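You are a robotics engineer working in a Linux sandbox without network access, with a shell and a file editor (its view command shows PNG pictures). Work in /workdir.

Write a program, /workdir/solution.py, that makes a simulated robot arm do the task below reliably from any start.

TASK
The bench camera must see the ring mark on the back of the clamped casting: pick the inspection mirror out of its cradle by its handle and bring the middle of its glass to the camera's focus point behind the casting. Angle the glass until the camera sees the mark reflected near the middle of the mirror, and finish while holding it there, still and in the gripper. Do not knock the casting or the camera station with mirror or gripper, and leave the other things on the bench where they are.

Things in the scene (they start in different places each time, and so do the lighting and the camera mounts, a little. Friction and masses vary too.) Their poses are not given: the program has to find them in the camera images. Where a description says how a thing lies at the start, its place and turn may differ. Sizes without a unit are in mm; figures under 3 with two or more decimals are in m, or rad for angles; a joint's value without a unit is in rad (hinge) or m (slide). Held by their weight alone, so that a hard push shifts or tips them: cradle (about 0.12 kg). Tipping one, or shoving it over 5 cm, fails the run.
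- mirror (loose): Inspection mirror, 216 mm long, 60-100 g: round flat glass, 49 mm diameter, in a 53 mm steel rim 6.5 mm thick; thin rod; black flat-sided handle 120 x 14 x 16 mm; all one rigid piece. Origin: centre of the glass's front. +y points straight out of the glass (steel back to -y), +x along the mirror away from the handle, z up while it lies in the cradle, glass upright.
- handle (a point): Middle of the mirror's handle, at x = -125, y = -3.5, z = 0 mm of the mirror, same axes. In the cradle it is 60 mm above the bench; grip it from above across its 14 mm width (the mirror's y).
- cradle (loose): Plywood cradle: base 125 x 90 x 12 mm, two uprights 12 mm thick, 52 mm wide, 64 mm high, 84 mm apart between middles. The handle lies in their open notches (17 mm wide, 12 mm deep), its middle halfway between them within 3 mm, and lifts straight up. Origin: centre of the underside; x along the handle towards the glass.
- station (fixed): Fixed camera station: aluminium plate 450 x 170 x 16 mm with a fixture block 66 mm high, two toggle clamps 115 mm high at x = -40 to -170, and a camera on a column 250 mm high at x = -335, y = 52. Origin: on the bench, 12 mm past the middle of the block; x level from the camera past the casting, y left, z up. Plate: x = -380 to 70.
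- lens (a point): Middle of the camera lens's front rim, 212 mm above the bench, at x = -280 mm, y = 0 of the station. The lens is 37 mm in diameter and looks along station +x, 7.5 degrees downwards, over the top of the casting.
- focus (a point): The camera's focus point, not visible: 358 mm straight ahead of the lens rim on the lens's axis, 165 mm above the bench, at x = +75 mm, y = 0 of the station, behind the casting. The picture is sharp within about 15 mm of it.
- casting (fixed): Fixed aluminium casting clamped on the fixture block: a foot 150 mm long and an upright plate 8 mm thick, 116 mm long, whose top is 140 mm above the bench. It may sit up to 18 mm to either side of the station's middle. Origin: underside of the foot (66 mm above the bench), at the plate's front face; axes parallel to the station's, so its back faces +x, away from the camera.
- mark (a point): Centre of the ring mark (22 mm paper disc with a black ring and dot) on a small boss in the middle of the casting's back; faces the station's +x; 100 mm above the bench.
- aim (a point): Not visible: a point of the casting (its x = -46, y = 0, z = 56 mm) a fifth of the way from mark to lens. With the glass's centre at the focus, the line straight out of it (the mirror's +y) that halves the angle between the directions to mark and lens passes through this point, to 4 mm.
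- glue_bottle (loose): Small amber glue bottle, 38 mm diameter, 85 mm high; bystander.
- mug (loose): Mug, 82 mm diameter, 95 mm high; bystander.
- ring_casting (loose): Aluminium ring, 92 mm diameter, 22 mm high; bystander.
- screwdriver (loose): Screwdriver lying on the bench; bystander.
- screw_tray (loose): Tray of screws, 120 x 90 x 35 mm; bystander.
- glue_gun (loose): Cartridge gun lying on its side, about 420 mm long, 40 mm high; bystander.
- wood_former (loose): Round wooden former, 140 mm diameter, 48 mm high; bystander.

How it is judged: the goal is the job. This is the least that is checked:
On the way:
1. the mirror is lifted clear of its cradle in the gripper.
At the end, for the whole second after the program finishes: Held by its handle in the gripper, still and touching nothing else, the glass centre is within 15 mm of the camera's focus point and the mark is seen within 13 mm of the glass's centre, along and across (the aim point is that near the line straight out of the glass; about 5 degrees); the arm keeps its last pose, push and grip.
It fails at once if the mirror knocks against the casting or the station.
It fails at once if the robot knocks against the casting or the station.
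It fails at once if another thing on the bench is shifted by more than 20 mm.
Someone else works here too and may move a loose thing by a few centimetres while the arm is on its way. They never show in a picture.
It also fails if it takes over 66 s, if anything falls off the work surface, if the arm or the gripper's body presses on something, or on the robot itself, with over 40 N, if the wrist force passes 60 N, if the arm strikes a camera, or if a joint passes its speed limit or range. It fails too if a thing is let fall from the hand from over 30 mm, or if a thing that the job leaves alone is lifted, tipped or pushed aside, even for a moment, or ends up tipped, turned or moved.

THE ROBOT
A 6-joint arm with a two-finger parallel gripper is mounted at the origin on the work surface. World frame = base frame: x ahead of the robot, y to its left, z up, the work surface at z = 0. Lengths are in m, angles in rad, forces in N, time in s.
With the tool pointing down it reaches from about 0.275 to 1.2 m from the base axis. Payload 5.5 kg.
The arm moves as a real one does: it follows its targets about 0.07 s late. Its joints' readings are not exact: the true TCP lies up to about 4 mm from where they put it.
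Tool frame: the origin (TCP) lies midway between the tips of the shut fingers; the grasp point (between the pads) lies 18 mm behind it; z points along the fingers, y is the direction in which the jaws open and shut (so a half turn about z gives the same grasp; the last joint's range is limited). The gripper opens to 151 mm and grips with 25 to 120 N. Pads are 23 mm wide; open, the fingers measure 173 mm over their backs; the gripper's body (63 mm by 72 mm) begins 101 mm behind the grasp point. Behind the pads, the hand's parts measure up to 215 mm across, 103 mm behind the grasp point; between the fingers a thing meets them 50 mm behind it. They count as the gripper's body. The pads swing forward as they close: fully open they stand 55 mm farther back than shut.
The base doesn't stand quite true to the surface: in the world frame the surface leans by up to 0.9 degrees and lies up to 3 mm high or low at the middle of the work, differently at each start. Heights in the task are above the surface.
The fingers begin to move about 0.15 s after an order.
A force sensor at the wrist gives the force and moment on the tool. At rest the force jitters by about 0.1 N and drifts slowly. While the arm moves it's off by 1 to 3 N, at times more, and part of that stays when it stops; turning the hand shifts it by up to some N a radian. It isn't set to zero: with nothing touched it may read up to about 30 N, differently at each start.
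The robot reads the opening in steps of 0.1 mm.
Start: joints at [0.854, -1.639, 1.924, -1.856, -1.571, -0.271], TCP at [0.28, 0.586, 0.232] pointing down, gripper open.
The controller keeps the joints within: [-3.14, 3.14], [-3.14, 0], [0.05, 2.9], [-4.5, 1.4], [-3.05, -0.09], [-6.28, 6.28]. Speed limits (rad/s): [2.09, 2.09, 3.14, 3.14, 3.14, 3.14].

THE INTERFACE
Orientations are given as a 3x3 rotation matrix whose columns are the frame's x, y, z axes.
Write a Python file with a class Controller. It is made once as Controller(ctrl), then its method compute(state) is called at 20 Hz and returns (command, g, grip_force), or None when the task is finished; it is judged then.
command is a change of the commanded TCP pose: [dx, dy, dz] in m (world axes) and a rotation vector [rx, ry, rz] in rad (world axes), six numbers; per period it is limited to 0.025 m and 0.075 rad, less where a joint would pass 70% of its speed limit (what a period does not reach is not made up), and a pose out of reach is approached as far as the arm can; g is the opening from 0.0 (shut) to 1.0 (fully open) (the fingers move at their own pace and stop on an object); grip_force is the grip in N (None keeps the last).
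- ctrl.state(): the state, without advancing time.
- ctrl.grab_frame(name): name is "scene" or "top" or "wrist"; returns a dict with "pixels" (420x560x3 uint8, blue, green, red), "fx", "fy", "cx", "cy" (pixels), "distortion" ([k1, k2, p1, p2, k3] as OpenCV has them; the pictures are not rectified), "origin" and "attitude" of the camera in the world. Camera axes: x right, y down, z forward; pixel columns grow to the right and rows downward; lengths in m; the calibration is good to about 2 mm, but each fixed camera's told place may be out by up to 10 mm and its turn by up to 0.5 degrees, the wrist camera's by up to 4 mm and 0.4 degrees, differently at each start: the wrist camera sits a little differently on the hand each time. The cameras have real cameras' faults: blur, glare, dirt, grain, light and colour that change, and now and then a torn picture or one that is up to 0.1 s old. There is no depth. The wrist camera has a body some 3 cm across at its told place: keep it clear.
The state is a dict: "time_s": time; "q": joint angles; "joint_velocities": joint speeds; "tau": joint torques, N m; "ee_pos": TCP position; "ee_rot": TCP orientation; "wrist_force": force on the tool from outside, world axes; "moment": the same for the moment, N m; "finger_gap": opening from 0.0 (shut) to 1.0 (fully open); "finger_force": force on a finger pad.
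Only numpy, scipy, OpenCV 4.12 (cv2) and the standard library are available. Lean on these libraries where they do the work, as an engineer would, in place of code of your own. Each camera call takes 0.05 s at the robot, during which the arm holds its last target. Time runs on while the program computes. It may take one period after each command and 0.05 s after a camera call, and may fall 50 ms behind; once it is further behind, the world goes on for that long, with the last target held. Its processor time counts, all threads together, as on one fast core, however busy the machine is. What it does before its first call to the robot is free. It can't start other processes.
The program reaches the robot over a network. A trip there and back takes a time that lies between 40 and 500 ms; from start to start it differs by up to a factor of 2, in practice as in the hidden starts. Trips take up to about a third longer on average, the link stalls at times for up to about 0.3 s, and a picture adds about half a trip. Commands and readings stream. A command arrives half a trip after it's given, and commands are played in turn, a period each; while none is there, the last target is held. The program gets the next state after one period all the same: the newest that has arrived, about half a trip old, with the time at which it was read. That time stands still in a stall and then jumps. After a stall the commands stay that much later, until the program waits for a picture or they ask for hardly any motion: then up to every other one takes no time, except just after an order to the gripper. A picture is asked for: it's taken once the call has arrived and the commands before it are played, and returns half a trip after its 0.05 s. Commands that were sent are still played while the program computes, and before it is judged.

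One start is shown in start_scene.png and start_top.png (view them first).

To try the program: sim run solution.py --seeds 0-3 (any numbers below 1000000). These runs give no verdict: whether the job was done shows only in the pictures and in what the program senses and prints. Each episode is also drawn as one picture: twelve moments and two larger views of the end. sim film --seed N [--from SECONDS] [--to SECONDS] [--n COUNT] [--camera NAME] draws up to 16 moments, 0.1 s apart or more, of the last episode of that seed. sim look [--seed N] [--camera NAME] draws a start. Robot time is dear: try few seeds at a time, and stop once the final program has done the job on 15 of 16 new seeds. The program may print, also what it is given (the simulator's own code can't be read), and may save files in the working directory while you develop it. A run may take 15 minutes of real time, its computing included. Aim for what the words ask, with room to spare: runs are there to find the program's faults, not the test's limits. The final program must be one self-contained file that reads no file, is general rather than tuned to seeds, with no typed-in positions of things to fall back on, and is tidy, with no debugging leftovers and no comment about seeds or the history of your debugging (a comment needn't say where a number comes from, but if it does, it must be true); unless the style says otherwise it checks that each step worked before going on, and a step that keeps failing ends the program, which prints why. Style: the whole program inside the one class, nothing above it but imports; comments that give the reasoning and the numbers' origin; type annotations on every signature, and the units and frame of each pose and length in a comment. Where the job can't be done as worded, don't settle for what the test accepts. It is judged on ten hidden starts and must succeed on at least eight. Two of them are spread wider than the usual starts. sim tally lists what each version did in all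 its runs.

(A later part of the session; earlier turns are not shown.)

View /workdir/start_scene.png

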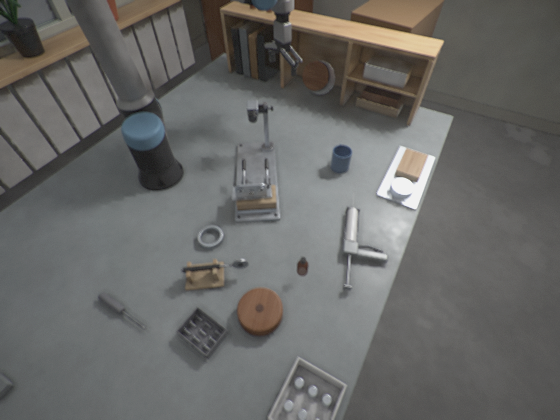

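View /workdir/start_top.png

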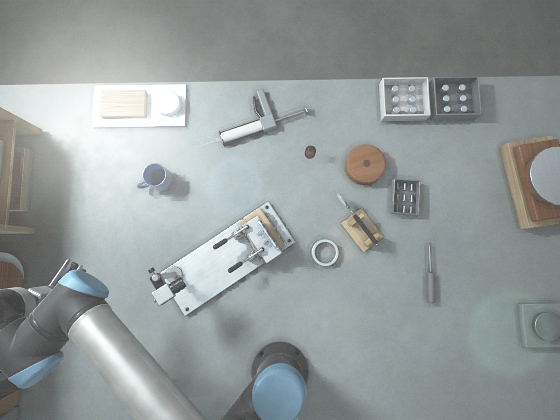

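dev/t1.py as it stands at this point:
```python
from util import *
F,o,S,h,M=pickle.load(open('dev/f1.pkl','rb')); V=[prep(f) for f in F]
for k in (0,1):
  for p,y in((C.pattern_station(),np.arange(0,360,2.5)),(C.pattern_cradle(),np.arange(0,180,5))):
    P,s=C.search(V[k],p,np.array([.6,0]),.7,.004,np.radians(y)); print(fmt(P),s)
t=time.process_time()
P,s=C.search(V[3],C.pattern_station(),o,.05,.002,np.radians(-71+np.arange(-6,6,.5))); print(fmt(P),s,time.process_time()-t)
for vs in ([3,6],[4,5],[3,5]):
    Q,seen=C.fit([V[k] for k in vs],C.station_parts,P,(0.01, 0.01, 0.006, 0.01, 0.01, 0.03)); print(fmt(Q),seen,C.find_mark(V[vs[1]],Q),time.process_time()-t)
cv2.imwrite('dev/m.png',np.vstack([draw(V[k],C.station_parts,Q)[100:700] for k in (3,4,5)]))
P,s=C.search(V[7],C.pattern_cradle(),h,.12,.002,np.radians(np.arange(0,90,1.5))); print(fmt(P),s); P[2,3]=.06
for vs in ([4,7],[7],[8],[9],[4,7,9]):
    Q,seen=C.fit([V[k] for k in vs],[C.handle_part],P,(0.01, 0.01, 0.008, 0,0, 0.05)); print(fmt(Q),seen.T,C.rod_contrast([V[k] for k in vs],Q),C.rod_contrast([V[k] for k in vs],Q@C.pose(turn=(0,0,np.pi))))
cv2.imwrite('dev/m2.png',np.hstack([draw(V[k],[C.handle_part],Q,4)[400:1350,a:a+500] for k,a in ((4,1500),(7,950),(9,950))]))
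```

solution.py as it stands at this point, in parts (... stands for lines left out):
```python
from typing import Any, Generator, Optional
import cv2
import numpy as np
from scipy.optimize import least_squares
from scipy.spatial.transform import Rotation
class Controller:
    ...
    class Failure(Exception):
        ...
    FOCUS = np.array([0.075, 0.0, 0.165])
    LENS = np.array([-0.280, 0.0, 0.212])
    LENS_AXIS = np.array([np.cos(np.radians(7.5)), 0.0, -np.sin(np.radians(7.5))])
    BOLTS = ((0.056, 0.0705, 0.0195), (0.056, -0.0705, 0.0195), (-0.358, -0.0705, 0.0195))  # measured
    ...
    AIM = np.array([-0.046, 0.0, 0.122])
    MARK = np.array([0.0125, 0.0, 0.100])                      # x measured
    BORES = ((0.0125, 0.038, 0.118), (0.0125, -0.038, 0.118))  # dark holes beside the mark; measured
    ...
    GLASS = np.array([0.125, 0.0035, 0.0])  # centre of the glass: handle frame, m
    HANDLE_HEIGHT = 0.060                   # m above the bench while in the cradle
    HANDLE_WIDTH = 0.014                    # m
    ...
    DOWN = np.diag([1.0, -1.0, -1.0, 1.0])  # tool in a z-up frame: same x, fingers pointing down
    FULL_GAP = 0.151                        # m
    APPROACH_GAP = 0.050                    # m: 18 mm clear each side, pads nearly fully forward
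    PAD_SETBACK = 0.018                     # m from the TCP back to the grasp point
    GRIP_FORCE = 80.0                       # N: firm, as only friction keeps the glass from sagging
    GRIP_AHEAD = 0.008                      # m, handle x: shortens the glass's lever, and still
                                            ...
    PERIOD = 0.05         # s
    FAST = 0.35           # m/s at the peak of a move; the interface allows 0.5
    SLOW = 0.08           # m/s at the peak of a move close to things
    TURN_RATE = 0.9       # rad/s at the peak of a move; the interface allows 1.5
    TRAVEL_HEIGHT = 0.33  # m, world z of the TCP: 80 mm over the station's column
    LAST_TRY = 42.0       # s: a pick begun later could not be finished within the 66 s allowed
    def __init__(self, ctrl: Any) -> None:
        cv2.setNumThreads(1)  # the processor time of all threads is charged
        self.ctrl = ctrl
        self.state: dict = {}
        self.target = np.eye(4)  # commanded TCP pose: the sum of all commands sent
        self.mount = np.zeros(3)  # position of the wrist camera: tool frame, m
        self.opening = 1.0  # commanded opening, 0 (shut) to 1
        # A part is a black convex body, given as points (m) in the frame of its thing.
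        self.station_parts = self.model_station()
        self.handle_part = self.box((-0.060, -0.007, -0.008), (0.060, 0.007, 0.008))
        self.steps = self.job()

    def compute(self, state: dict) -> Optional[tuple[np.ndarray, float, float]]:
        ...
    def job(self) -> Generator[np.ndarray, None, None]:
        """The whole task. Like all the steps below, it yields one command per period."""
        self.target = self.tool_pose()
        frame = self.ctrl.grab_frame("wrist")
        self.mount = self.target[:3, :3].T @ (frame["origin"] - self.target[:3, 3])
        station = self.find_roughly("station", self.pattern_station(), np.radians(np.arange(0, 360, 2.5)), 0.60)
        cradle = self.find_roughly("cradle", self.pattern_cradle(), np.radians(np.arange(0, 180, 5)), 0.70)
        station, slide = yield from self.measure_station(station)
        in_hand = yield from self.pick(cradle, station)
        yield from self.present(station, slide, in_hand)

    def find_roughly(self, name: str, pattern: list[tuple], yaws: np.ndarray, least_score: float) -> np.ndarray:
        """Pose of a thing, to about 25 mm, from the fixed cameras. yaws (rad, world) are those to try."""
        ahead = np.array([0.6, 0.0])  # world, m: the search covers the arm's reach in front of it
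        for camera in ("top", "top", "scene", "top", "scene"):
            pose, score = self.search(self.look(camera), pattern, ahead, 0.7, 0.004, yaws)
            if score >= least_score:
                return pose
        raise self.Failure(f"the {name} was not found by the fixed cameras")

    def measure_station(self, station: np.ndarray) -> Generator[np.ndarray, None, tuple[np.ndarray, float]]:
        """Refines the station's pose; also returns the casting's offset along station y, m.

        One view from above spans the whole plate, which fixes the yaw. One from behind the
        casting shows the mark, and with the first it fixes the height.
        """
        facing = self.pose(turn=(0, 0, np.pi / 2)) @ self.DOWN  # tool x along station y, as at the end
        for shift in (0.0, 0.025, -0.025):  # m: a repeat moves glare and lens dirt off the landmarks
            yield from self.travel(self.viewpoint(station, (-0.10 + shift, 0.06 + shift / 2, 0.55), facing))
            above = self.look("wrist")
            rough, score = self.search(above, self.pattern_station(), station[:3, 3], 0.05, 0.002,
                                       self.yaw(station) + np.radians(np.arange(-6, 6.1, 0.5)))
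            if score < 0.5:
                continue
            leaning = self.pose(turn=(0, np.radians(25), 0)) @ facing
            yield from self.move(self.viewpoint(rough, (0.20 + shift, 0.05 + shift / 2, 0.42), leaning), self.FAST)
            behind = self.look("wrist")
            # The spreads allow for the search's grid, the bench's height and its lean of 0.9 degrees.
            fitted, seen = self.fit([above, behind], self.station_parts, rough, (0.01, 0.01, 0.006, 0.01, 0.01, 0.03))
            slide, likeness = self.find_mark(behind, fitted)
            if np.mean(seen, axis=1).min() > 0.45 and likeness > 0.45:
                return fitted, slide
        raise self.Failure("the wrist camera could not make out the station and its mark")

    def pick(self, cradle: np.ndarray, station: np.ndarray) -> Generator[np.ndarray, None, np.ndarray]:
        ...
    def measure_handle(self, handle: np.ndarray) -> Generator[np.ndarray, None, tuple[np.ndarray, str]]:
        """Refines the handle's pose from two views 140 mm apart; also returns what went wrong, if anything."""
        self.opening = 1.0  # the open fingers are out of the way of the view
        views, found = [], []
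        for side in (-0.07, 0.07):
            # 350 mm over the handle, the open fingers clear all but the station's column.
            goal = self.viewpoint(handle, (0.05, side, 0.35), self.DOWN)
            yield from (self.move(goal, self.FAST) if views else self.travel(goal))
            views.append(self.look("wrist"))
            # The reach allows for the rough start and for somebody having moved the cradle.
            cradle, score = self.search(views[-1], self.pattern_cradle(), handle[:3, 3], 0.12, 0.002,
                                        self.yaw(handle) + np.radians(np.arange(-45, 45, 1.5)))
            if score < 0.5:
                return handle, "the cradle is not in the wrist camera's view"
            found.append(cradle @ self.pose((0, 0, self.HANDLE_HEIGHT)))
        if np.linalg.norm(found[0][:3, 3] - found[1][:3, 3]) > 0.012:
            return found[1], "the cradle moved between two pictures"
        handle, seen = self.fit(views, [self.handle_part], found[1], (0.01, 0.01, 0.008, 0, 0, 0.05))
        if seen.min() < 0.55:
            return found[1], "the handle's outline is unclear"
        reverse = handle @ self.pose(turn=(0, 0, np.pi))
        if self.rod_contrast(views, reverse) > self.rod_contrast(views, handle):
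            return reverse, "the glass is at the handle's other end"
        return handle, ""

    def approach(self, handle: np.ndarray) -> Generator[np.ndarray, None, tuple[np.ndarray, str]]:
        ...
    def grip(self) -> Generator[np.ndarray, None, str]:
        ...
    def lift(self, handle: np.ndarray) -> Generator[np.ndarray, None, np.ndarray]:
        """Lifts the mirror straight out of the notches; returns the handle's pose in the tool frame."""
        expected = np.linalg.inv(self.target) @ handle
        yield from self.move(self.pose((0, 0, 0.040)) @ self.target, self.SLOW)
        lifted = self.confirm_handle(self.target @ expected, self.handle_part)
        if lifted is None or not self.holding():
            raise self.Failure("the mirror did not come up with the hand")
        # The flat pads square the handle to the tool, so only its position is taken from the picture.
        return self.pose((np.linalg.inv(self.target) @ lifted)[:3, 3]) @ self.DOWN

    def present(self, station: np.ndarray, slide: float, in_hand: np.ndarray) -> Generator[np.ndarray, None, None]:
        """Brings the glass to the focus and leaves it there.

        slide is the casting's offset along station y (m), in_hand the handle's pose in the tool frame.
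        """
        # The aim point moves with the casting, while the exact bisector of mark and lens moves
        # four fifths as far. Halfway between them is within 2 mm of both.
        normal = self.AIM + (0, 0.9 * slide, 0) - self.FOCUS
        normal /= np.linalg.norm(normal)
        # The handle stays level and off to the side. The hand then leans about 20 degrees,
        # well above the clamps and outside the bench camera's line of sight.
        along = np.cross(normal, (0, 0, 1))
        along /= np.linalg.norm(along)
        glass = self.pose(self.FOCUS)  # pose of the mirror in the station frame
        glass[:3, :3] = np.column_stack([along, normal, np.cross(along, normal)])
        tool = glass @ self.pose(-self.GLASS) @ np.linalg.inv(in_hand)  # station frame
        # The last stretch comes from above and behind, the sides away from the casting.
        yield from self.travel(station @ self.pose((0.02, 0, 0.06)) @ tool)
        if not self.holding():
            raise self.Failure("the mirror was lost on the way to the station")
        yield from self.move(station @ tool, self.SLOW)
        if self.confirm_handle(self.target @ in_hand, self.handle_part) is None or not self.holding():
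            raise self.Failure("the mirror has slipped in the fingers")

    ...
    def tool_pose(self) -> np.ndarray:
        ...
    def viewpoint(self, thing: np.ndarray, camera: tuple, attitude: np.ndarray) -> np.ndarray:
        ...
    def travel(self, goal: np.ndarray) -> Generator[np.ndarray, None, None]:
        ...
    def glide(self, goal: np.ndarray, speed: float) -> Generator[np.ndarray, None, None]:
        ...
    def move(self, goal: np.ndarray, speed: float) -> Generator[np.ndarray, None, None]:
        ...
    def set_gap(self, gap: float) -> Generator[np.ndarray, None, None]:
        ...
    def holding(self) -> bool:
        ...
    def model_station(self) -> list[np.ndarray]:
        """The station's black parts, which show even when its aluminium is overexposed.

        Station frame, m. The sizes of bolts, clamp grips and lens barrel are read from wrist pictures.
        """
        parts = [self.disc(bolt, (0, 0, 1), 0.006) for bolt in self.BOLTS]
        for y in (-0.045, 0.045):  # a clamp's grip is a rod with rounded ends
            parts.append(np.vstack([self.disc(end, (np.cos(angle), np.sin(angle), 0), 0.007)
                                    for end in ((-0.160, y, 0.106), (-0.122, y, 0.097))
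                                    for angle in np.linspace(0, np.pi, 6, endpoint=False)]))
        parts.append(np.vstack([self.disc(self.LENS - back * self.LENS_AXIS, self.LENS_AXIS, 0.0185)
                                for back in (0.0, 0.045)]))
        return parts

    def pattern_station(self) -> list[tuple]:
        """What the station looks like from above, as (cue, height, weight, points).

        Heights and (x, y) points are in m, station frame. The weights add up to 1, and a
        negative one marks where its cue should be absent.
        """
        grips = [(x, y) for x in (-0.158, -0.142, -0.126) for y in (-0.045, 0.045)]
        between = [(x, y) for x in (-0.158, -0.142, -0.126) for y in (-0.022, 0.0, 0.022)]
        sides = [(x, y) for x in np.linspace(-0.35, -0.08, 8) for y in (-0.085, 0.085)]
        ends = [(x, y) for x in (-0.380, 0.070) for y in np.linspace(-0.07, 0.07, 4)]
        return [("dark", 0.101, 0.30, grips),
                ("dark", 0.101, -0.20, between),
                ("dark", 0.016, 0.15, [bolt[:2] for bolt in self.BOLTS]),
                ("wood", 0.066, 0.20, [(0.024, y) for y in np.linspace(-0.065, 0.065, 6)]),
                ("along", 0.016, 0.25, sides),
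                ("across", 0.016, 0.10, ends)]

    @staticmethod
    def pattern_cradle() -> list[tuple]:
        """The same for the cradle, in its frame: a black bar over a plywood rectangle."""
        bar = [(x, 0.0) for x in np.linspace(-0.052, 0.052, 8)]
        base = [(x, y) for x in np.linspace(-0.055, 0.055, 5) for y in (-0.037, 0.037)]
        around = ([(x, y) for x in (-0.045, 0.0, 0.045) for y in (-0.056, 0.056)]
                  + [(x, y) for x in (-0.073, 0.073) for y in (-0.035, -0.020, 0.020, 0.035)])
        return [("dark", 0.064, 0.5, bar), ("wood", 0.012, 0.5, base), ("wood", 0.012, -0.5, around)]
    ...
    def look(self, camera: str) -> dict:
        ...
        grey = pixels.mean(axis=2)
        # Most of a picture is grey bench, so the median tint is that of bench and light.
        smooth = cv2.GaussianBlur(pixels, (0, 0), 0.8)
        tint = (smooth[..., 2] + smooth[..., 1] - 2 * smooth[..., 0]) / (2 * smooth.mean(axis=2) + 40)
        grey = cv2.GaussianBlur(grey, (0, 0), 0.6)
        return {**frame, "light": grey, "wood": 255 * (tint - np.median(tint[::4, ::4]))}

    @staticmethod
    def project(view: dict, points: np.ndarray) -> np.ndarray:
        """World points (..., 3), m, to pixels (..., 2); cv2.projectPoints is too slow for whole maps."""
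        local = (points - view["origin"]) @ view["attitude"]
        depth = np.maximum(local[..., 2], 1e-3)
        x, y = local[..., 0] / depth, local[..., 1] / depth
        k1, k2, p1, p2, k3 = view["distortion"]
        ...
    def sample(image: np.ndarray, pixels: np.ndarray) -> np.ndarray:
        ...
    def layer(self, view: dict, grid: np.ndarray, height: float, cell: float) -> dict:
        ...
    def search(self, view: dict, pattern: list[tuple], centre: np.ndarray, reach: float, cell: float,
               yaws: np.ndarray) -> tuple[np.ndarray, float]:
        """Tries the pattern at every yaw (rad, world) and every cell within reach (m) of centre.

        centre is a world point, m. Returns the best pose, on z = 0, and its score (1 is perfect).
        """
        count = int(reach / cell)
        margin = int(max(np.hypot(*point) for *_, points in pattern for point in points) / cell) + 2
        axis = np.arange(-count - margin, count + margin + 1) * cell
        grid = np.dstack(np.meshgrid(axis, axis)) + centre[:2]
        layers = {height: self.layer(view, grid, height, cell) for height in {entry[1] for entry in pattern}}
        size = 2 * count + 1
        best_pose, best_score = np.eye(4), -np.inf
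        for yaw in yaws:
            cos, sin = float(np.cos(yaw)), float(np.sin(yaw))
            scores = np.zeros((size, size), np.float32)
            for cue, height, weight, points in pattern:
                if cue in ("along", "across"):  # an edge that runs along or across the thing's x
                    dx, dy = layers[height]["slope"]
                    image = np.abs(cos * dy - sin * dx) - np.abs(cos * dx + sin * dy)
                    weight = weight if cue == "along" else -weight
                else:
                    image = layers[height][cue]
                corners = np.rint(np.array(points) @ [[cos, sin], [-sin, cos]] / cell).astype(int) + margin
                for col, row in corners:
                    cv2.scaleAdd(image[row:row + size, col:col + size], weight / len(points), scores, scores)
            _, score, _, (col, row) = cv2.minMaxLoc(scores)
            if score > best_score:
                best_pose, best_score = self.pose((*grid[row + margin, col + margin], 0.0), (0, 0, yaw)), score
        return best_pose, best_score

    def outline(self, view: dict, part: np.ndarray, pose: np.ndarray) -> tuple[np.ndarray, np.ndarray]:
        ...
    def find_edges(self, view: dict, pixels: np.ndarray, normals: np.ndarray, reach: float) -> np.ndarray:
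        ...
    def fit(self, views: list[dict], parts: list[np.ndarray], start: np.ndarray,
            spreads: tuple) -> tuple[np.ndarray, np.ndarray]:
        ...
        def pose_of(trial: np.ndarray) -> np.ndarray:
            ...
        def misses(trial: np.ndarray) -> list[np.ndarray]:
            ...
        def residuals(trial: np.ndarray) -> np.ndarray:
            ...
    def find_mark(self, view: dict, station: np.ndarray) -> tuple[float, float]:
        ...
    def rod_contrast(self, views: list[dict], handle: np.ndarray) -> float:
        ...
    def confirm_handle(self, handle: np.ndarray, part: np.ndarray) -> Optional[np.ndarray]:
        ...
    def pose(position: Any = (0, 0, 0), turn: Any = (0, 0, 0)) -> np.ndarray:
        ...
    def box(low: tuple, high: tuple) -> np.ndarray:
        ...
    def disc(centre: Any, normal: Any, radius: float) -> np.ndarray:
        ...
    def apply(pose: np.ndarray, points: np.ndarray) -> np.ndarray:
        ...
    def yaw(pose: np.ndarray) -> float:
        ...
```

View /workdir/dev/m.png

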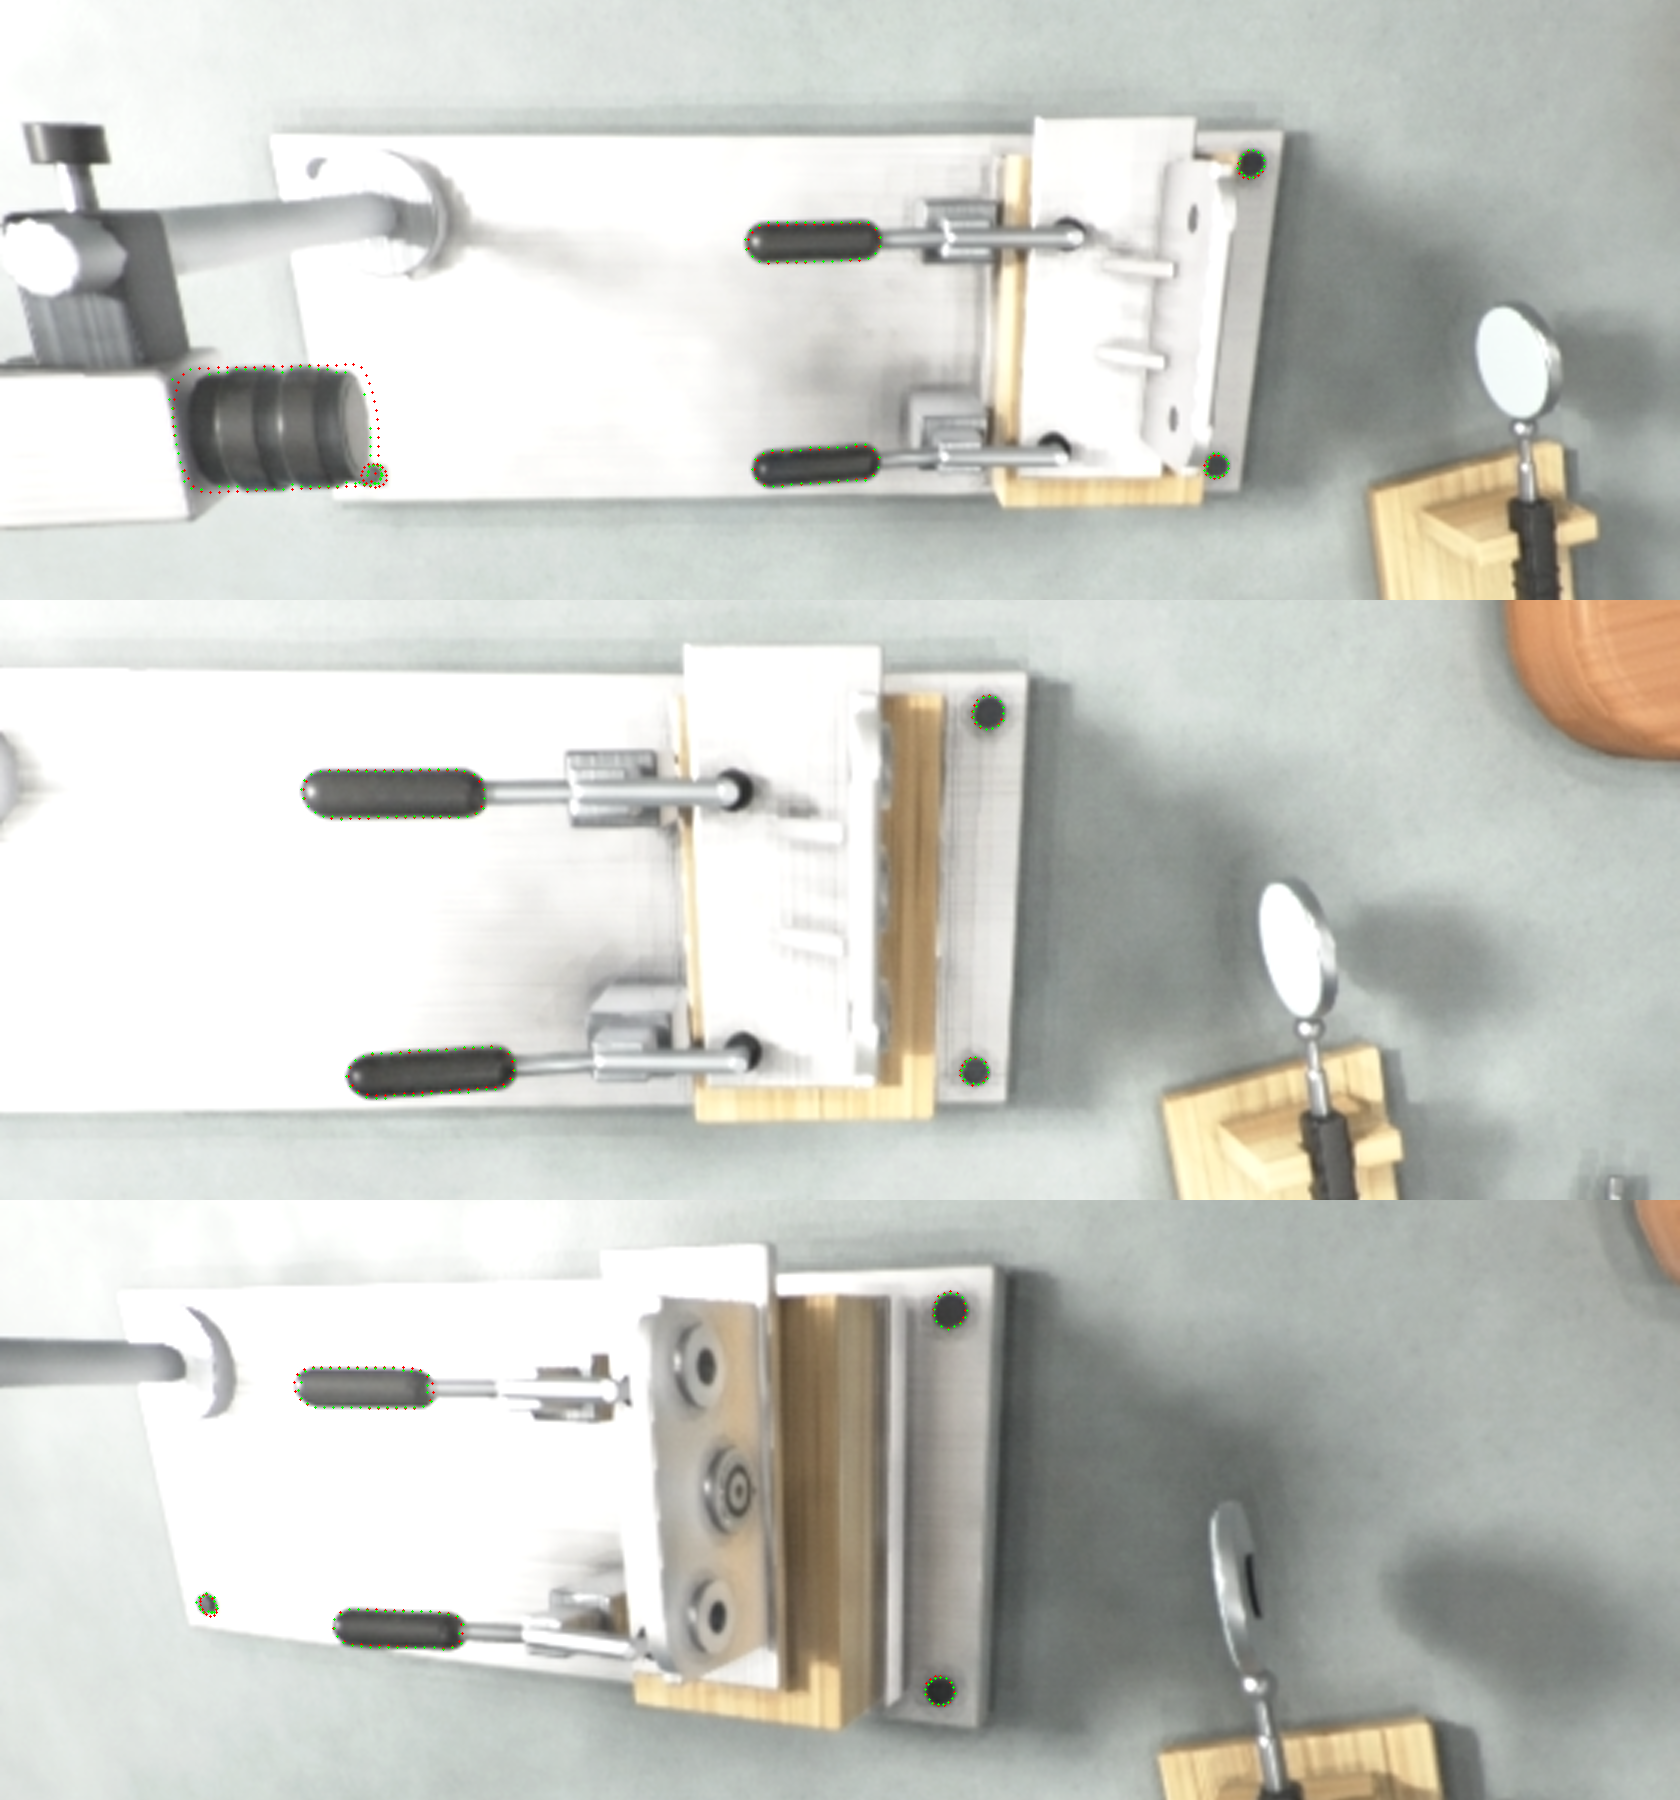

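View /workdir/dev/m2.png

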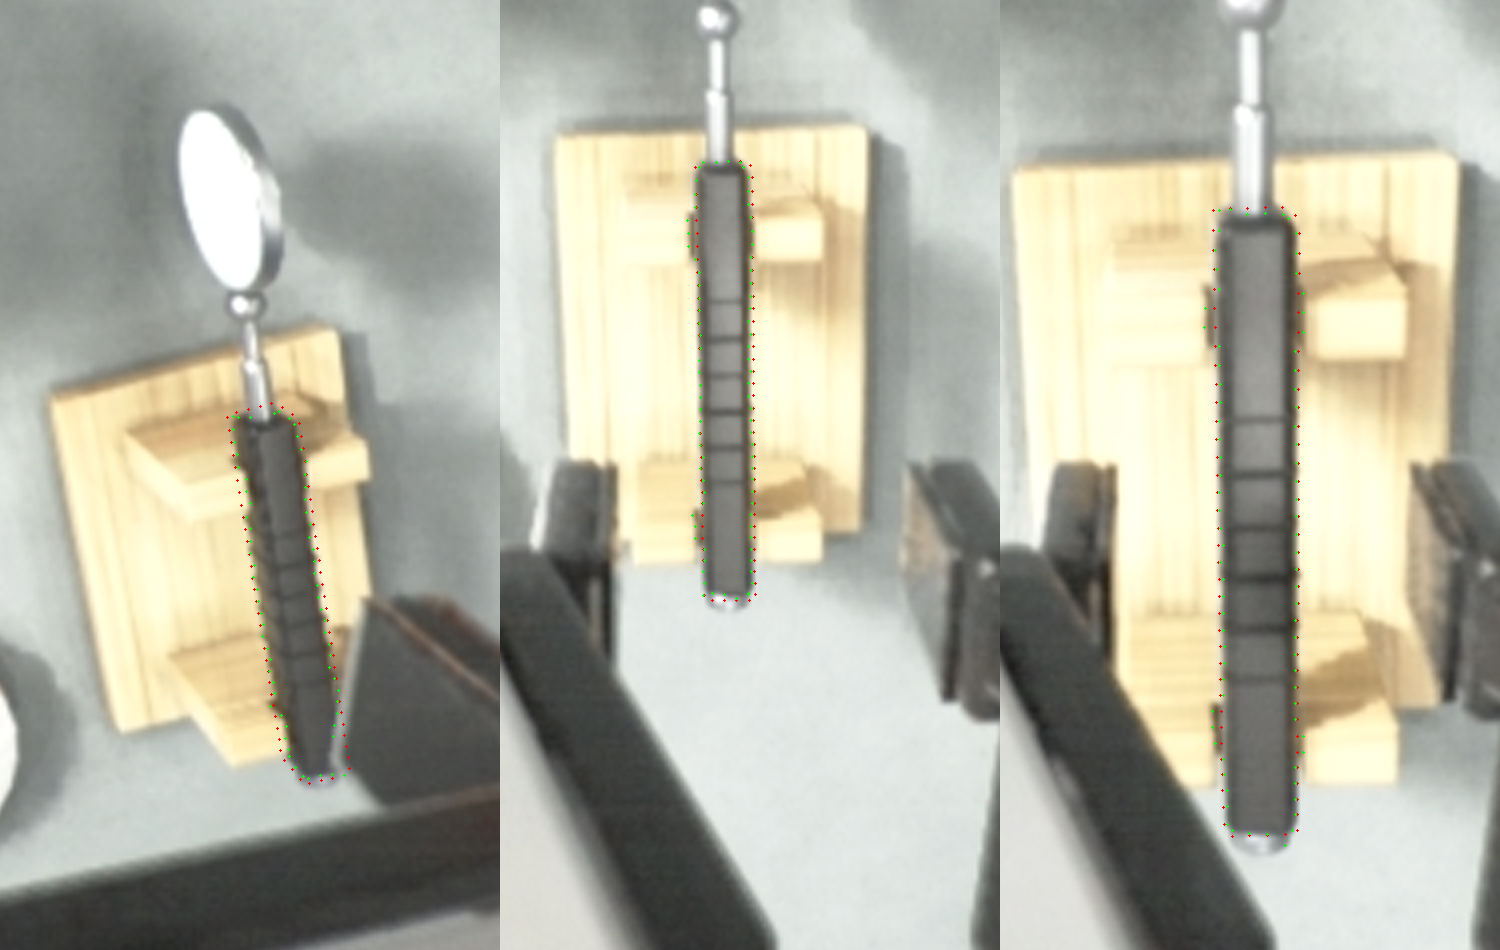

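```bash
cd /workdir; cat > dev/ed.py <<'E'
s=open('solution.py').read()
def R(a,b):
    global s
    assert a in s,a
    s=s.replace(a,b)
R("self.LENS_AXIS, 0.0185)","self.LENS_AXIS, 0.0175)")
R("for back in (0.0, 0.045)","for back in (0.001, 0.042)")
R("""        self.handle_part = self.box((-0.060, -0.007, -0.008), (0.060, 0.007, 0.008))
""","""        self.handle_part = self.model_handle(-0.060)
        self.handle_tip = self.model_handle(self.GRIP_AHEAD + 0.014)  # what shows ahead of the shut pads
""")
R("self.target @ expected, self.handle_part","self.target @ expected, self.handle_tip")
R("self.target @ in_hand, self.handle_part","self.target @ in_hand, self.handle_tip")
R("    def pattern_station",'''    @staticmethod
    def model_handle(start: float) -> np.ndarray:
        """The handle from x = start to its front end, with 1.5 mm taken off its edges: handle frame, m."""
        section = [(y * side, z * level) for y, z in ((0.007, 0.0065), (0.0055, 0.008))
                   for side in (-1, 1) for level in (-1, 1)]
        return np.array([(x, y, z) for x in (start, 0.060) for y, z in section])

    def pattern_station''')
a=s.index("    @staticmethod\n    def box"); b=s.index("    @staticmethod\n    def disc")
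s=s[:a]+s[b:]
R("            _, score, _, (col, row) = cv2.minMaxLoc(scores)","""            # Saturated cues give a flat peak; smoothing over 2.5 mm finds its middle.
            _, score, _, (col, row) = cv2.minMaxLoc(cv2.GaussianBlur(scores, (0, 0), 0.0025 / cell))""")
open('solution.py','w').write(s)
E
python3 dev/ed.py; echo "C.box=lambda low,high: np.stack(np.meshgrid(*zip(low, high)), axis=-1).reshape(-1, 3)" >> dev/util.py
export OMP_NUM_THREADS=1; sed -i 's/c,.5,.004/c,.7,.004/g;s/c,.65,/c,.7,/g' dev/t_top.py; python3 dev/t_top.py | awk '{printf "%s %s | ",$2,$3}'; python3 dev/t1.py
```

```text
0.77/0.46 0.97/0.52 | 0.80/0.48 0.98/0.53 | 0.77/0.39 0.96/0.53 | 0.79/0.46 0.97/0.52 | 0.75/0.43 0.96/0.51 | 0.80/0.45 0.90/0.51 | 0.75/0.47 0.96/0.62 | 0.83/0.41 0.98/0.48 | 0.81/0.51 0.97/0.52 | 0.71/0.40 0.77/0.52 | 0.76/0.43 0.96/0.55 | 0.63/0.37 0.87/0.45 | 0.82/0.44 0.97/0.50 | 0.79/0.44 0.94/0.53 | 0.79/0.43 0.88/0.52 | 0.77/0.36 0.94/0.51 | 0.80/0.42 0.96/0.52 | 0.82/0.45 0.97/0.53 | 0.65/0.46 0.79/0.53 | 0.85/0.41 0.95/0.50 | 0.82/0.40 0.98/0.51 | 0.83/0.53 0.97/0.60 | 0.81/0.44 0.93/0.52 | 0.76/0.39 0.98/0.55 | 0.82/0.44 0.96/0.52 | 0.76/0.47 0.94/0.52 | 0.77/0.40 0.92/0.54 | 0.76/0.50 0.97/0.53 | 0.81/0.42 0.98/0.51 | 0.82/0.41 0.96/0.49 | 0.77/0.37 0.94/0.52 | 0.76/0.43 0.93/0.55 | 0.85/0.45 0.86/0.54 | 0.82/0.41 0.97/0.53 | 0.80/0.38 0.98/0.53 | 0.87/0.38 0.97/0.51 | 0.85/0.43 0.94/0.52 | 0.79/0.45 0.95/0.51 | 0.79/0.41 0.96/0.56 | 0.73/0.40 0.81/0.51 | 0.83/0.35 0.91/0.50 | [484. -44.   0.] [  0.    0.  -72.5] 0.7707723379135132
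[ 424. -276.    0.] [ 0.  0. 35.] 0.9701395630836487
[468. -36.   0.] [  0.    0.  -72.5] 0.7318592071533203
[ 408. -272.    0.] [ 0.  0. 35.] 0.851576030254364
[482.93 -46.16   0.  ] [  0.   0. -71.] 0.6292131543159485 0.07229878799999989
[482.35 -47.42  -0.6 ] [  0.32   0.74 -71.09] [[1.   1.   0.56 1.   1.   0.69]
 [1.   1.   0.94 0.93 0.9  0.35]] (0.0145, 0.8582777380943298) 0.19163103299999995
[482.42 -47.66   0.32] [  0.26   0.84 -71.08] [[1.   1.   0.   1.   1.   0.  ]
 [1.   1.   1.   1.   0.92 0.  ]] (0.0145, 0.8661428093910217) 0.29039258099999987
[482.43 -47.27  -0.3 ] [  0.29   0.89 -71.05] [[1.   1.   0.62 1.   1.   0.69]
 [1.   1.   0.94 1.   0.92 0.  ]] (0.0145, 0.8697439432144165) 0.4069609559999998
[ 419.   -282.44    0.  ] [ 0.   0.  37.5] 0.8422094583511353
[ 420.12 -282.36   56.49] [ 0.    0.   34.25] [[0.89 0.93]] 135.98158 21.624557
[ 419.35 -283.06   51.72] [ 0.    0.   34.26] [[0.93]] 85.08394 3.0337982
[ 418.62 -283.95   52.11] [ 0.    0.   34.31] [[0.88]] 84.10567 8.851837
[ 419.32 -283.6    54.78] [ 0.    0.   34.28] [[0.86]] 86.05055 151.7766
[ 419.78 -283.05   55.61] [ 0.    0.   34.24] [[0.89 0.93 0.88]] 217.44048 174.07025
```

```bash
cd /workdir; cat > dev/edlib.py <<'E'
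def R(a,b):
    s=open('/workdir/solution.py').read()
    assert a in s,a
    open('/workdir/solution.py','w').write(s.replace(a,b))
def B(a,z,b):
    s=open('/workdir/solution.py').read()
    i=s.index(a); j=s.index(z,i)
    open('/workdir/solution.py','w').write(s[:i]+b+s[j:])
E
cat > dev/ed.py <<'E'
from edlib import *
R("2.5)), 0.60)","2.5)))");R("5)), 0.70)","5)))")
B("    def find_roughly","    def measure_station",'''    def find_roughly(self, name: str, pattern: list[tuple], yaws: np.ndarray) -> np.ndarray:
        """Pose of a thing, to about 25 mm, from the fixed cameras. yaws (rad, world) are those to try."""
        ahead = np.array([0.6, 0.0])  # world, m: the search covers the arm's reach in front of it
        best_pose, best_score = np.eye(4), 0.0
        for camera in ("top", "scene", "top", "scene"):
            pose, score = self.search(self.look(camera), pattern, ahead, 0.7, 0.004, yaws)
            if score > best_score:
                best_pose, best_score = pose, score
            if best_score > 0.68:  # in start pictures, other things scored up to 0.62
                break
        if best_score < 0.5:  # a doubtful match is still worth a look with the wrist camera
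            raise self.Failure(f"the {name} was not found by the fixed cameras")
        return best_pose

''')
R("""            if score < 0.5:
                continue""","""            if score < 0.35:
                continue""")
E
python3 dev/ed.py
cat > dev/wrap.py <<'E'

import pickle, time
Base=Controller
def fmt(P): return f"{(P[:3,3]*1e3).round(1)} {Rotation.from_matrix(P[:3,:3]).as_euler('xyz',degrees=True).round(2)}"
class Controller(Base):
    def __init__(s,c):
        np.set_printoptions(precision=2,suppress=True,linewidth=200)
        s.F=[]; s.log=[]; s.info={}; s.fits=[]; super().__init__(c)
    def P(s,*a): print(f"{s.state['time_s']:.1f}",*a)
    def look(s,n):
        v=super().look(n); v['id']=len(s.F); s.F.append({**{k:x for k,x in v.items() if k not in('light','wood')},'name':n,'target':s.target}); return v
    def search(s,*a):
        r=super().search(*a); s.P('search',fmt(r[0]),round(r[1],2)); return r
    def fit(s,*a):
        r=super().fit(*a); s.P('fit',fmt(r[0]),r[1].ravel(),'d',fmt(np.linalg.inv(a[2])@r[0])); s.fits.append(([v['id'] for v in a[0]],*a[1:],r[0])); return r
    def find_mark(s,*a):
        r=super().find_mark(*a); s.P('mark',np.array([r[0]*1e3,r[1]])); return r
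    def rod_contrast(s,*a):
        r=super().rod_contrast(*a); print('rod',round(float(r)),end=' '); return r
    def holding(s):
        st=s.state; s.P('hold',round(st['finger_gap']*151,2),round(st['finger_force']),st['wrist_force'],st['moment']*1e3); return super().holding()
    def present(s,*a):
        s.info['present']=a; s.P('inhand',fmt(a[2])); yield from super().present(*a)
    def compute(s,st):
        s.log.append(st); r=super().compute(st)
        if r is None:
            for n in('top','scene','wrist'): s.look(n)
            pickle.dump(dict(F=s.F,log=s.log,fits=s.fits,**s.info),open(f"/workdir/dev/r_{int(abs(s.log[0]['wrist_force'][0])*1e5)}.pkl",'wb'))
            print('file',int(abs(s.log[0]['wrist_force'][0])*1e5))
        return r
E
cat solution.py dev/wrap.py > dev/dbg.py; sim run dev/dbg.py --seeds 0-1
```

```text
seed 0: ran (49.79 s, 0.45 s of it while the program computed)
  peaks (forces smoothed over 0.04 s; joint_speed as a share of its limit): {'wrist_N': 19.52, 'joint_speed': 0.39}
  printed:
    0.0 search [484. -44.   0.] [  0.    0.  -72.5] 0.77
    0.0 search [ 424. -276.    0.] [ 0.  0. 35.] 0.97
    4.9 search [484. -52.   0.] [  0.   0. -71.] 0.67
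    6.7 fit [482.3 -46.9  -0.5] [  0.36   0.95 -71.12] [0.94 1.   0.88 1.   1.   0.66 1.   1.   1.   0.97 0.92 0.  ] d [-5.3  0.  -0.5] [ 0.36  0.95 -0.12]
    6.7 mark [14.5   0.86]
    9.8 search [ 420. -284.    0.] [ 0.  0. 35.] 0.93
    11.2 search [ 422. -284.    0.] [ 0.  0. 35.] 0.83
    11.2 fit [ 421.5 -281.1   63.4] [ 0.    0.   34.28] [0.89 0.95] d [1.2 2.7 3.4] [ 0.    0.   -0.72]
    rod 3 rod 194 12.5 fit [ 420.6 -282.    63.4] [ 0.    0.   34.37] [0.82] d [-1.2 -0.3  0. ] [0.   0.   0.08]
    14.3 fit [ 420.1 -282.4   63.4] [ 0.    0.   34.08] [0.72] d [-0.6 -0.   0. ] [ 0.    0.   -0.29]
    15.8 hold 9.31 82 [ 4.54 10.89 -2.44] [1058.96  460.81 -124.63]
    Picking again: the fingers stopped 9.3 mm apart, which is not the handle's width.
    19.9 search [ 422.1 -284.4    0. ] [ 0.    0.   37.08] 0.93
    21.3 search [ 422.1 -284.4    0. ] [ 0.    0.   37.08] 0.83
    21.3 fit [ 423.1 -283.3   63.8] [ 0.    0.   34.43] [0.89 0.89] d [1.5 0.3 3.8] [ 0.    0.   -2.65]
    rod 4 rod 190 22.6 fit [ 422.4 -284.1   63.8] [ 0.    0.   34.34] [0.91] d [-1.1 -0.2  0. ] [ 0.   0.  -0.1]
    24.3 fit [ 421.8 -284.5   63.8] [ 0.    0.   34.18] [0.79] d [-0.6  0.   0. ] [ 0.    0.   -0.16]
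    25.8 hold 9.31 82 [ 4.35 10.99 -2.4 ] [1085.04  489.53 -102.4 ]
    Picking again: the fingers stopped 9.3 mm apart, which is not the handle's width.
    30.0 search [ 423.8 -286.5    0. ] [ 0.    0.   37.18] 0.93
    31.4 search [ 423.8 -286.5    0. ] [ 0.    0.   37.18] 0.84
    31.4 fit [ 424.5 -285.7   63.8] [ 0.   0.  34.4] [0.89 0.85] d [1.1 0.2 3.8] [ 0.    0.   -2.77]
    rod 4 rod 184 32.8 fit [ 423.7 -286.5   63.8] [ 0.    0.   34.33] [0.91] d [-1.2 -0.2  0. ] [ 0.    0.   -0.07]
    34.5 fit [ 423.2 -286.9   63.8] [ 0.    0.   34.21] [0.78] d [-0.6 -0.   0. ] [ 0.    0.   -0.12]
    36.0 hold 9.31 82 [ 4.36 10.95 -2.28] [1108.81  508.1  -123.02]
    Picking again: the fingers stopped 9.3 mm apart, which is not the handle's width.
    40.0 search [ 425.2 -288.9    0. ] [ 0.    0.   37.21] 0.93
    41.4 search [ 425.2 -288.9    0. ] [ 0.    0.   37.21] 0.83
    41.4 fit [ 426.4 -287.6   63.7] [ 0.    0.   34.38] [0.89 0.85] d [1.6 0.3 3.7] [ 0.    0.   -2.83]
    rod 5 rod 180 42.8 fit [ 425.5 -288.6   63.7] [ 0.    0.   34.29] [0.91] d [-1.2 -0.3  0. ] [ 0.    0.   -0.08]
    44.6 fit [ 425.  -288.9   63.7] [ 0.    0.   34.18] [0.79] d [-0.6  0.   0. ] [ 0.    0.   -0.11]
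    46.1 hold 9.31 82 [ 4.27 10.86 -2.5 ] [1091.54  488.88 -117.39]
    Picking again: the fingers stopped 9.3 mm apart, which is not the handle's width.
    Stopped: the mirror could not be picked: the fingers stopped 9.3 mm apart, which is not the handle's width.
    file 474102
seed 1: ran (50.05 s, 0.38 s of it while the program computed)
  peaks (forces smoothed over 0.04 s; joint_speed as a share of its limit): {'wrist_N': 17.57, 'joint_speed': 0.34}
  printed:
    0.0 search [576.  48.   0.] [  0.   0. -65.] 0.8
    0.0 search [ 540. -240.    0.] [ 0.  0. 60.] 0.98
    4.6 search [582.  30.   0.] [  0.    0.  -65.5] 0.67
    6.6 fit [581.4  29.7  -2.4] [ -0.56   0.57 -65.6 ] [1.   1.   1.   1.   1.   0.67 0.81 1.   0.88 0.94 0.94 0.  ] d [-0.  -0.7 -2.4] [-0.56  0.57 -0.1 ]
    6.6 mark [-3.   0.8]
    10.0 search [ 546. -264.    0.] [ 0.  0. 60.] 0.98
    11.4 search [ 546. -264.    0.] [ 0.  0. 60.] 0.98
    11.4 fit [ 547.5 -263.    63.2] [ 0.    0.   58.98] [0.95 0.93] d [ 1.7 -0.8  3.2] [ 0.    0.   -1.02]
    rod 31 rod 83 12.8 fit [ 546.5 -264.2   63.2] [ 0.    0.   59.03] [0.82] d [-1.5  0.3  0. ] [0.   0.   0.05]
    14.5 fit [ 546.3 -264.5   63.2] [ 0.    0.   59.06] [0.8] d [-0.4  0.   0. ] [0.   0.   0.03]
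    16.0 hold 9.31 82 [-0.02 -7.34  7.28] [ 482.99  578.99 -142.57]
    Picking again: the fingers stopped 9.3 mm apart, which is not the handle's width.
    20.1 search [ 548.3 -262.5    0. ] [ 0.    0.   59.06] 0.98
    21.5 search [ 546.3 -262.5    0. ] [ 0.    0.   59.06] 0.98
    21.5 fit [ 546.6 -263.1   63.2] [ 0.    0.   58.98] [0.9 0.9] d [-0.3 -0.6  3.2] [ 0.    0.   -0.08]
    rod 25 rod 95 22.8 fit [ 545.9 -263.7   63.2] [ 0.    0.   59.05] [0.89] d [-0.9  0.3  0. ] [0.   0.   0.07]
    24.5 fit [ 545.6 -264.1   63.2] [ 0.    0.   59.26] [0.88] d [-0.5  0.1  0. ] [0.   0.   0.21]
    26.1 hold 9.31 82 [-0.13 -7.1   7.96] [ 520.24  626.39 -134.61]
    Picking again: the fingers stopped 9.3 mm apart, which is not the handle's width.
    30.1 search [ 545.6 -264.1    0. ] [ 0.    0.   59.26] 0.98
    31.5 search [ 545.6 -262.1    0. ] [ 0.    0.   59.26] 0.98
    31.5 fit [ 545.9 -262.8   63.1] [ 0.    0.   59.19] [0.9  0.89] d [-0.5 -0.6  3.1] [ 0.    0.   -0.06]
    rod 26 rod 94 32.9 fit [ 545.2 -263.3   63.1] [ 0.    0.   59.22] [0.89] d [-0.8  0.3  0. ] [0.   0.   0.03]
    34.6 fit [ 544.9 -263.8   63.1] [ 0.    0.   59.29] [0.84] d [-0.6  0.   0. ] [0.   0.   0.07]
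    36.2 hold 9.31 82 [-0.14 -7.16  8.03] [ 515.81  579.37 -128.29]
    Picking again: the fingers stopped 9.3 mm apart, which is not the handle's width.
    40.3 search [ 544.9 -263.8    0. ] [ 0.    0.   59.29] 0.98
    41.7 search [ 544.9 -263.8    0. ] [ 0.    0.   60.79] 0.98
    41.7 fit [ 545.1 -262.4   62.9] [ 0.    0.   59.32] [0.9  0.89] d [1.4 0.4 2.9] [ 0.    0.   -1.47]
    rod 27 rod 98 43.1 fit [ 544.5 -263.1   62.9] [ 0.    0.   59.35] [0.89] d [-0.9  0.3  0. ] [0.   0.   0.03]
    44.8 fit [ 544.  -263.7   62.9] [ 0.    0.   59.62] [0.86] d [-0.8  0.1  0. ] [0.   0.   0.27]
    46.3 hold 9.31 82 [-0.42 -7.47  7.99] [ 517.84  611.4  -125.33]
    Picking again: the fingers stopped 9.3 mm apart, which is not the handle's width.
    Stopped: the mirror could not be picked: the fingers stopped 9.3 mm apart, which is not the handle's width.
    file 141919
seed 0 drawn, picture: /workdir/pics/film_4_0.png
seed 1 drawn, picture: /workdir/pics/film_4_1.png
2 run
```

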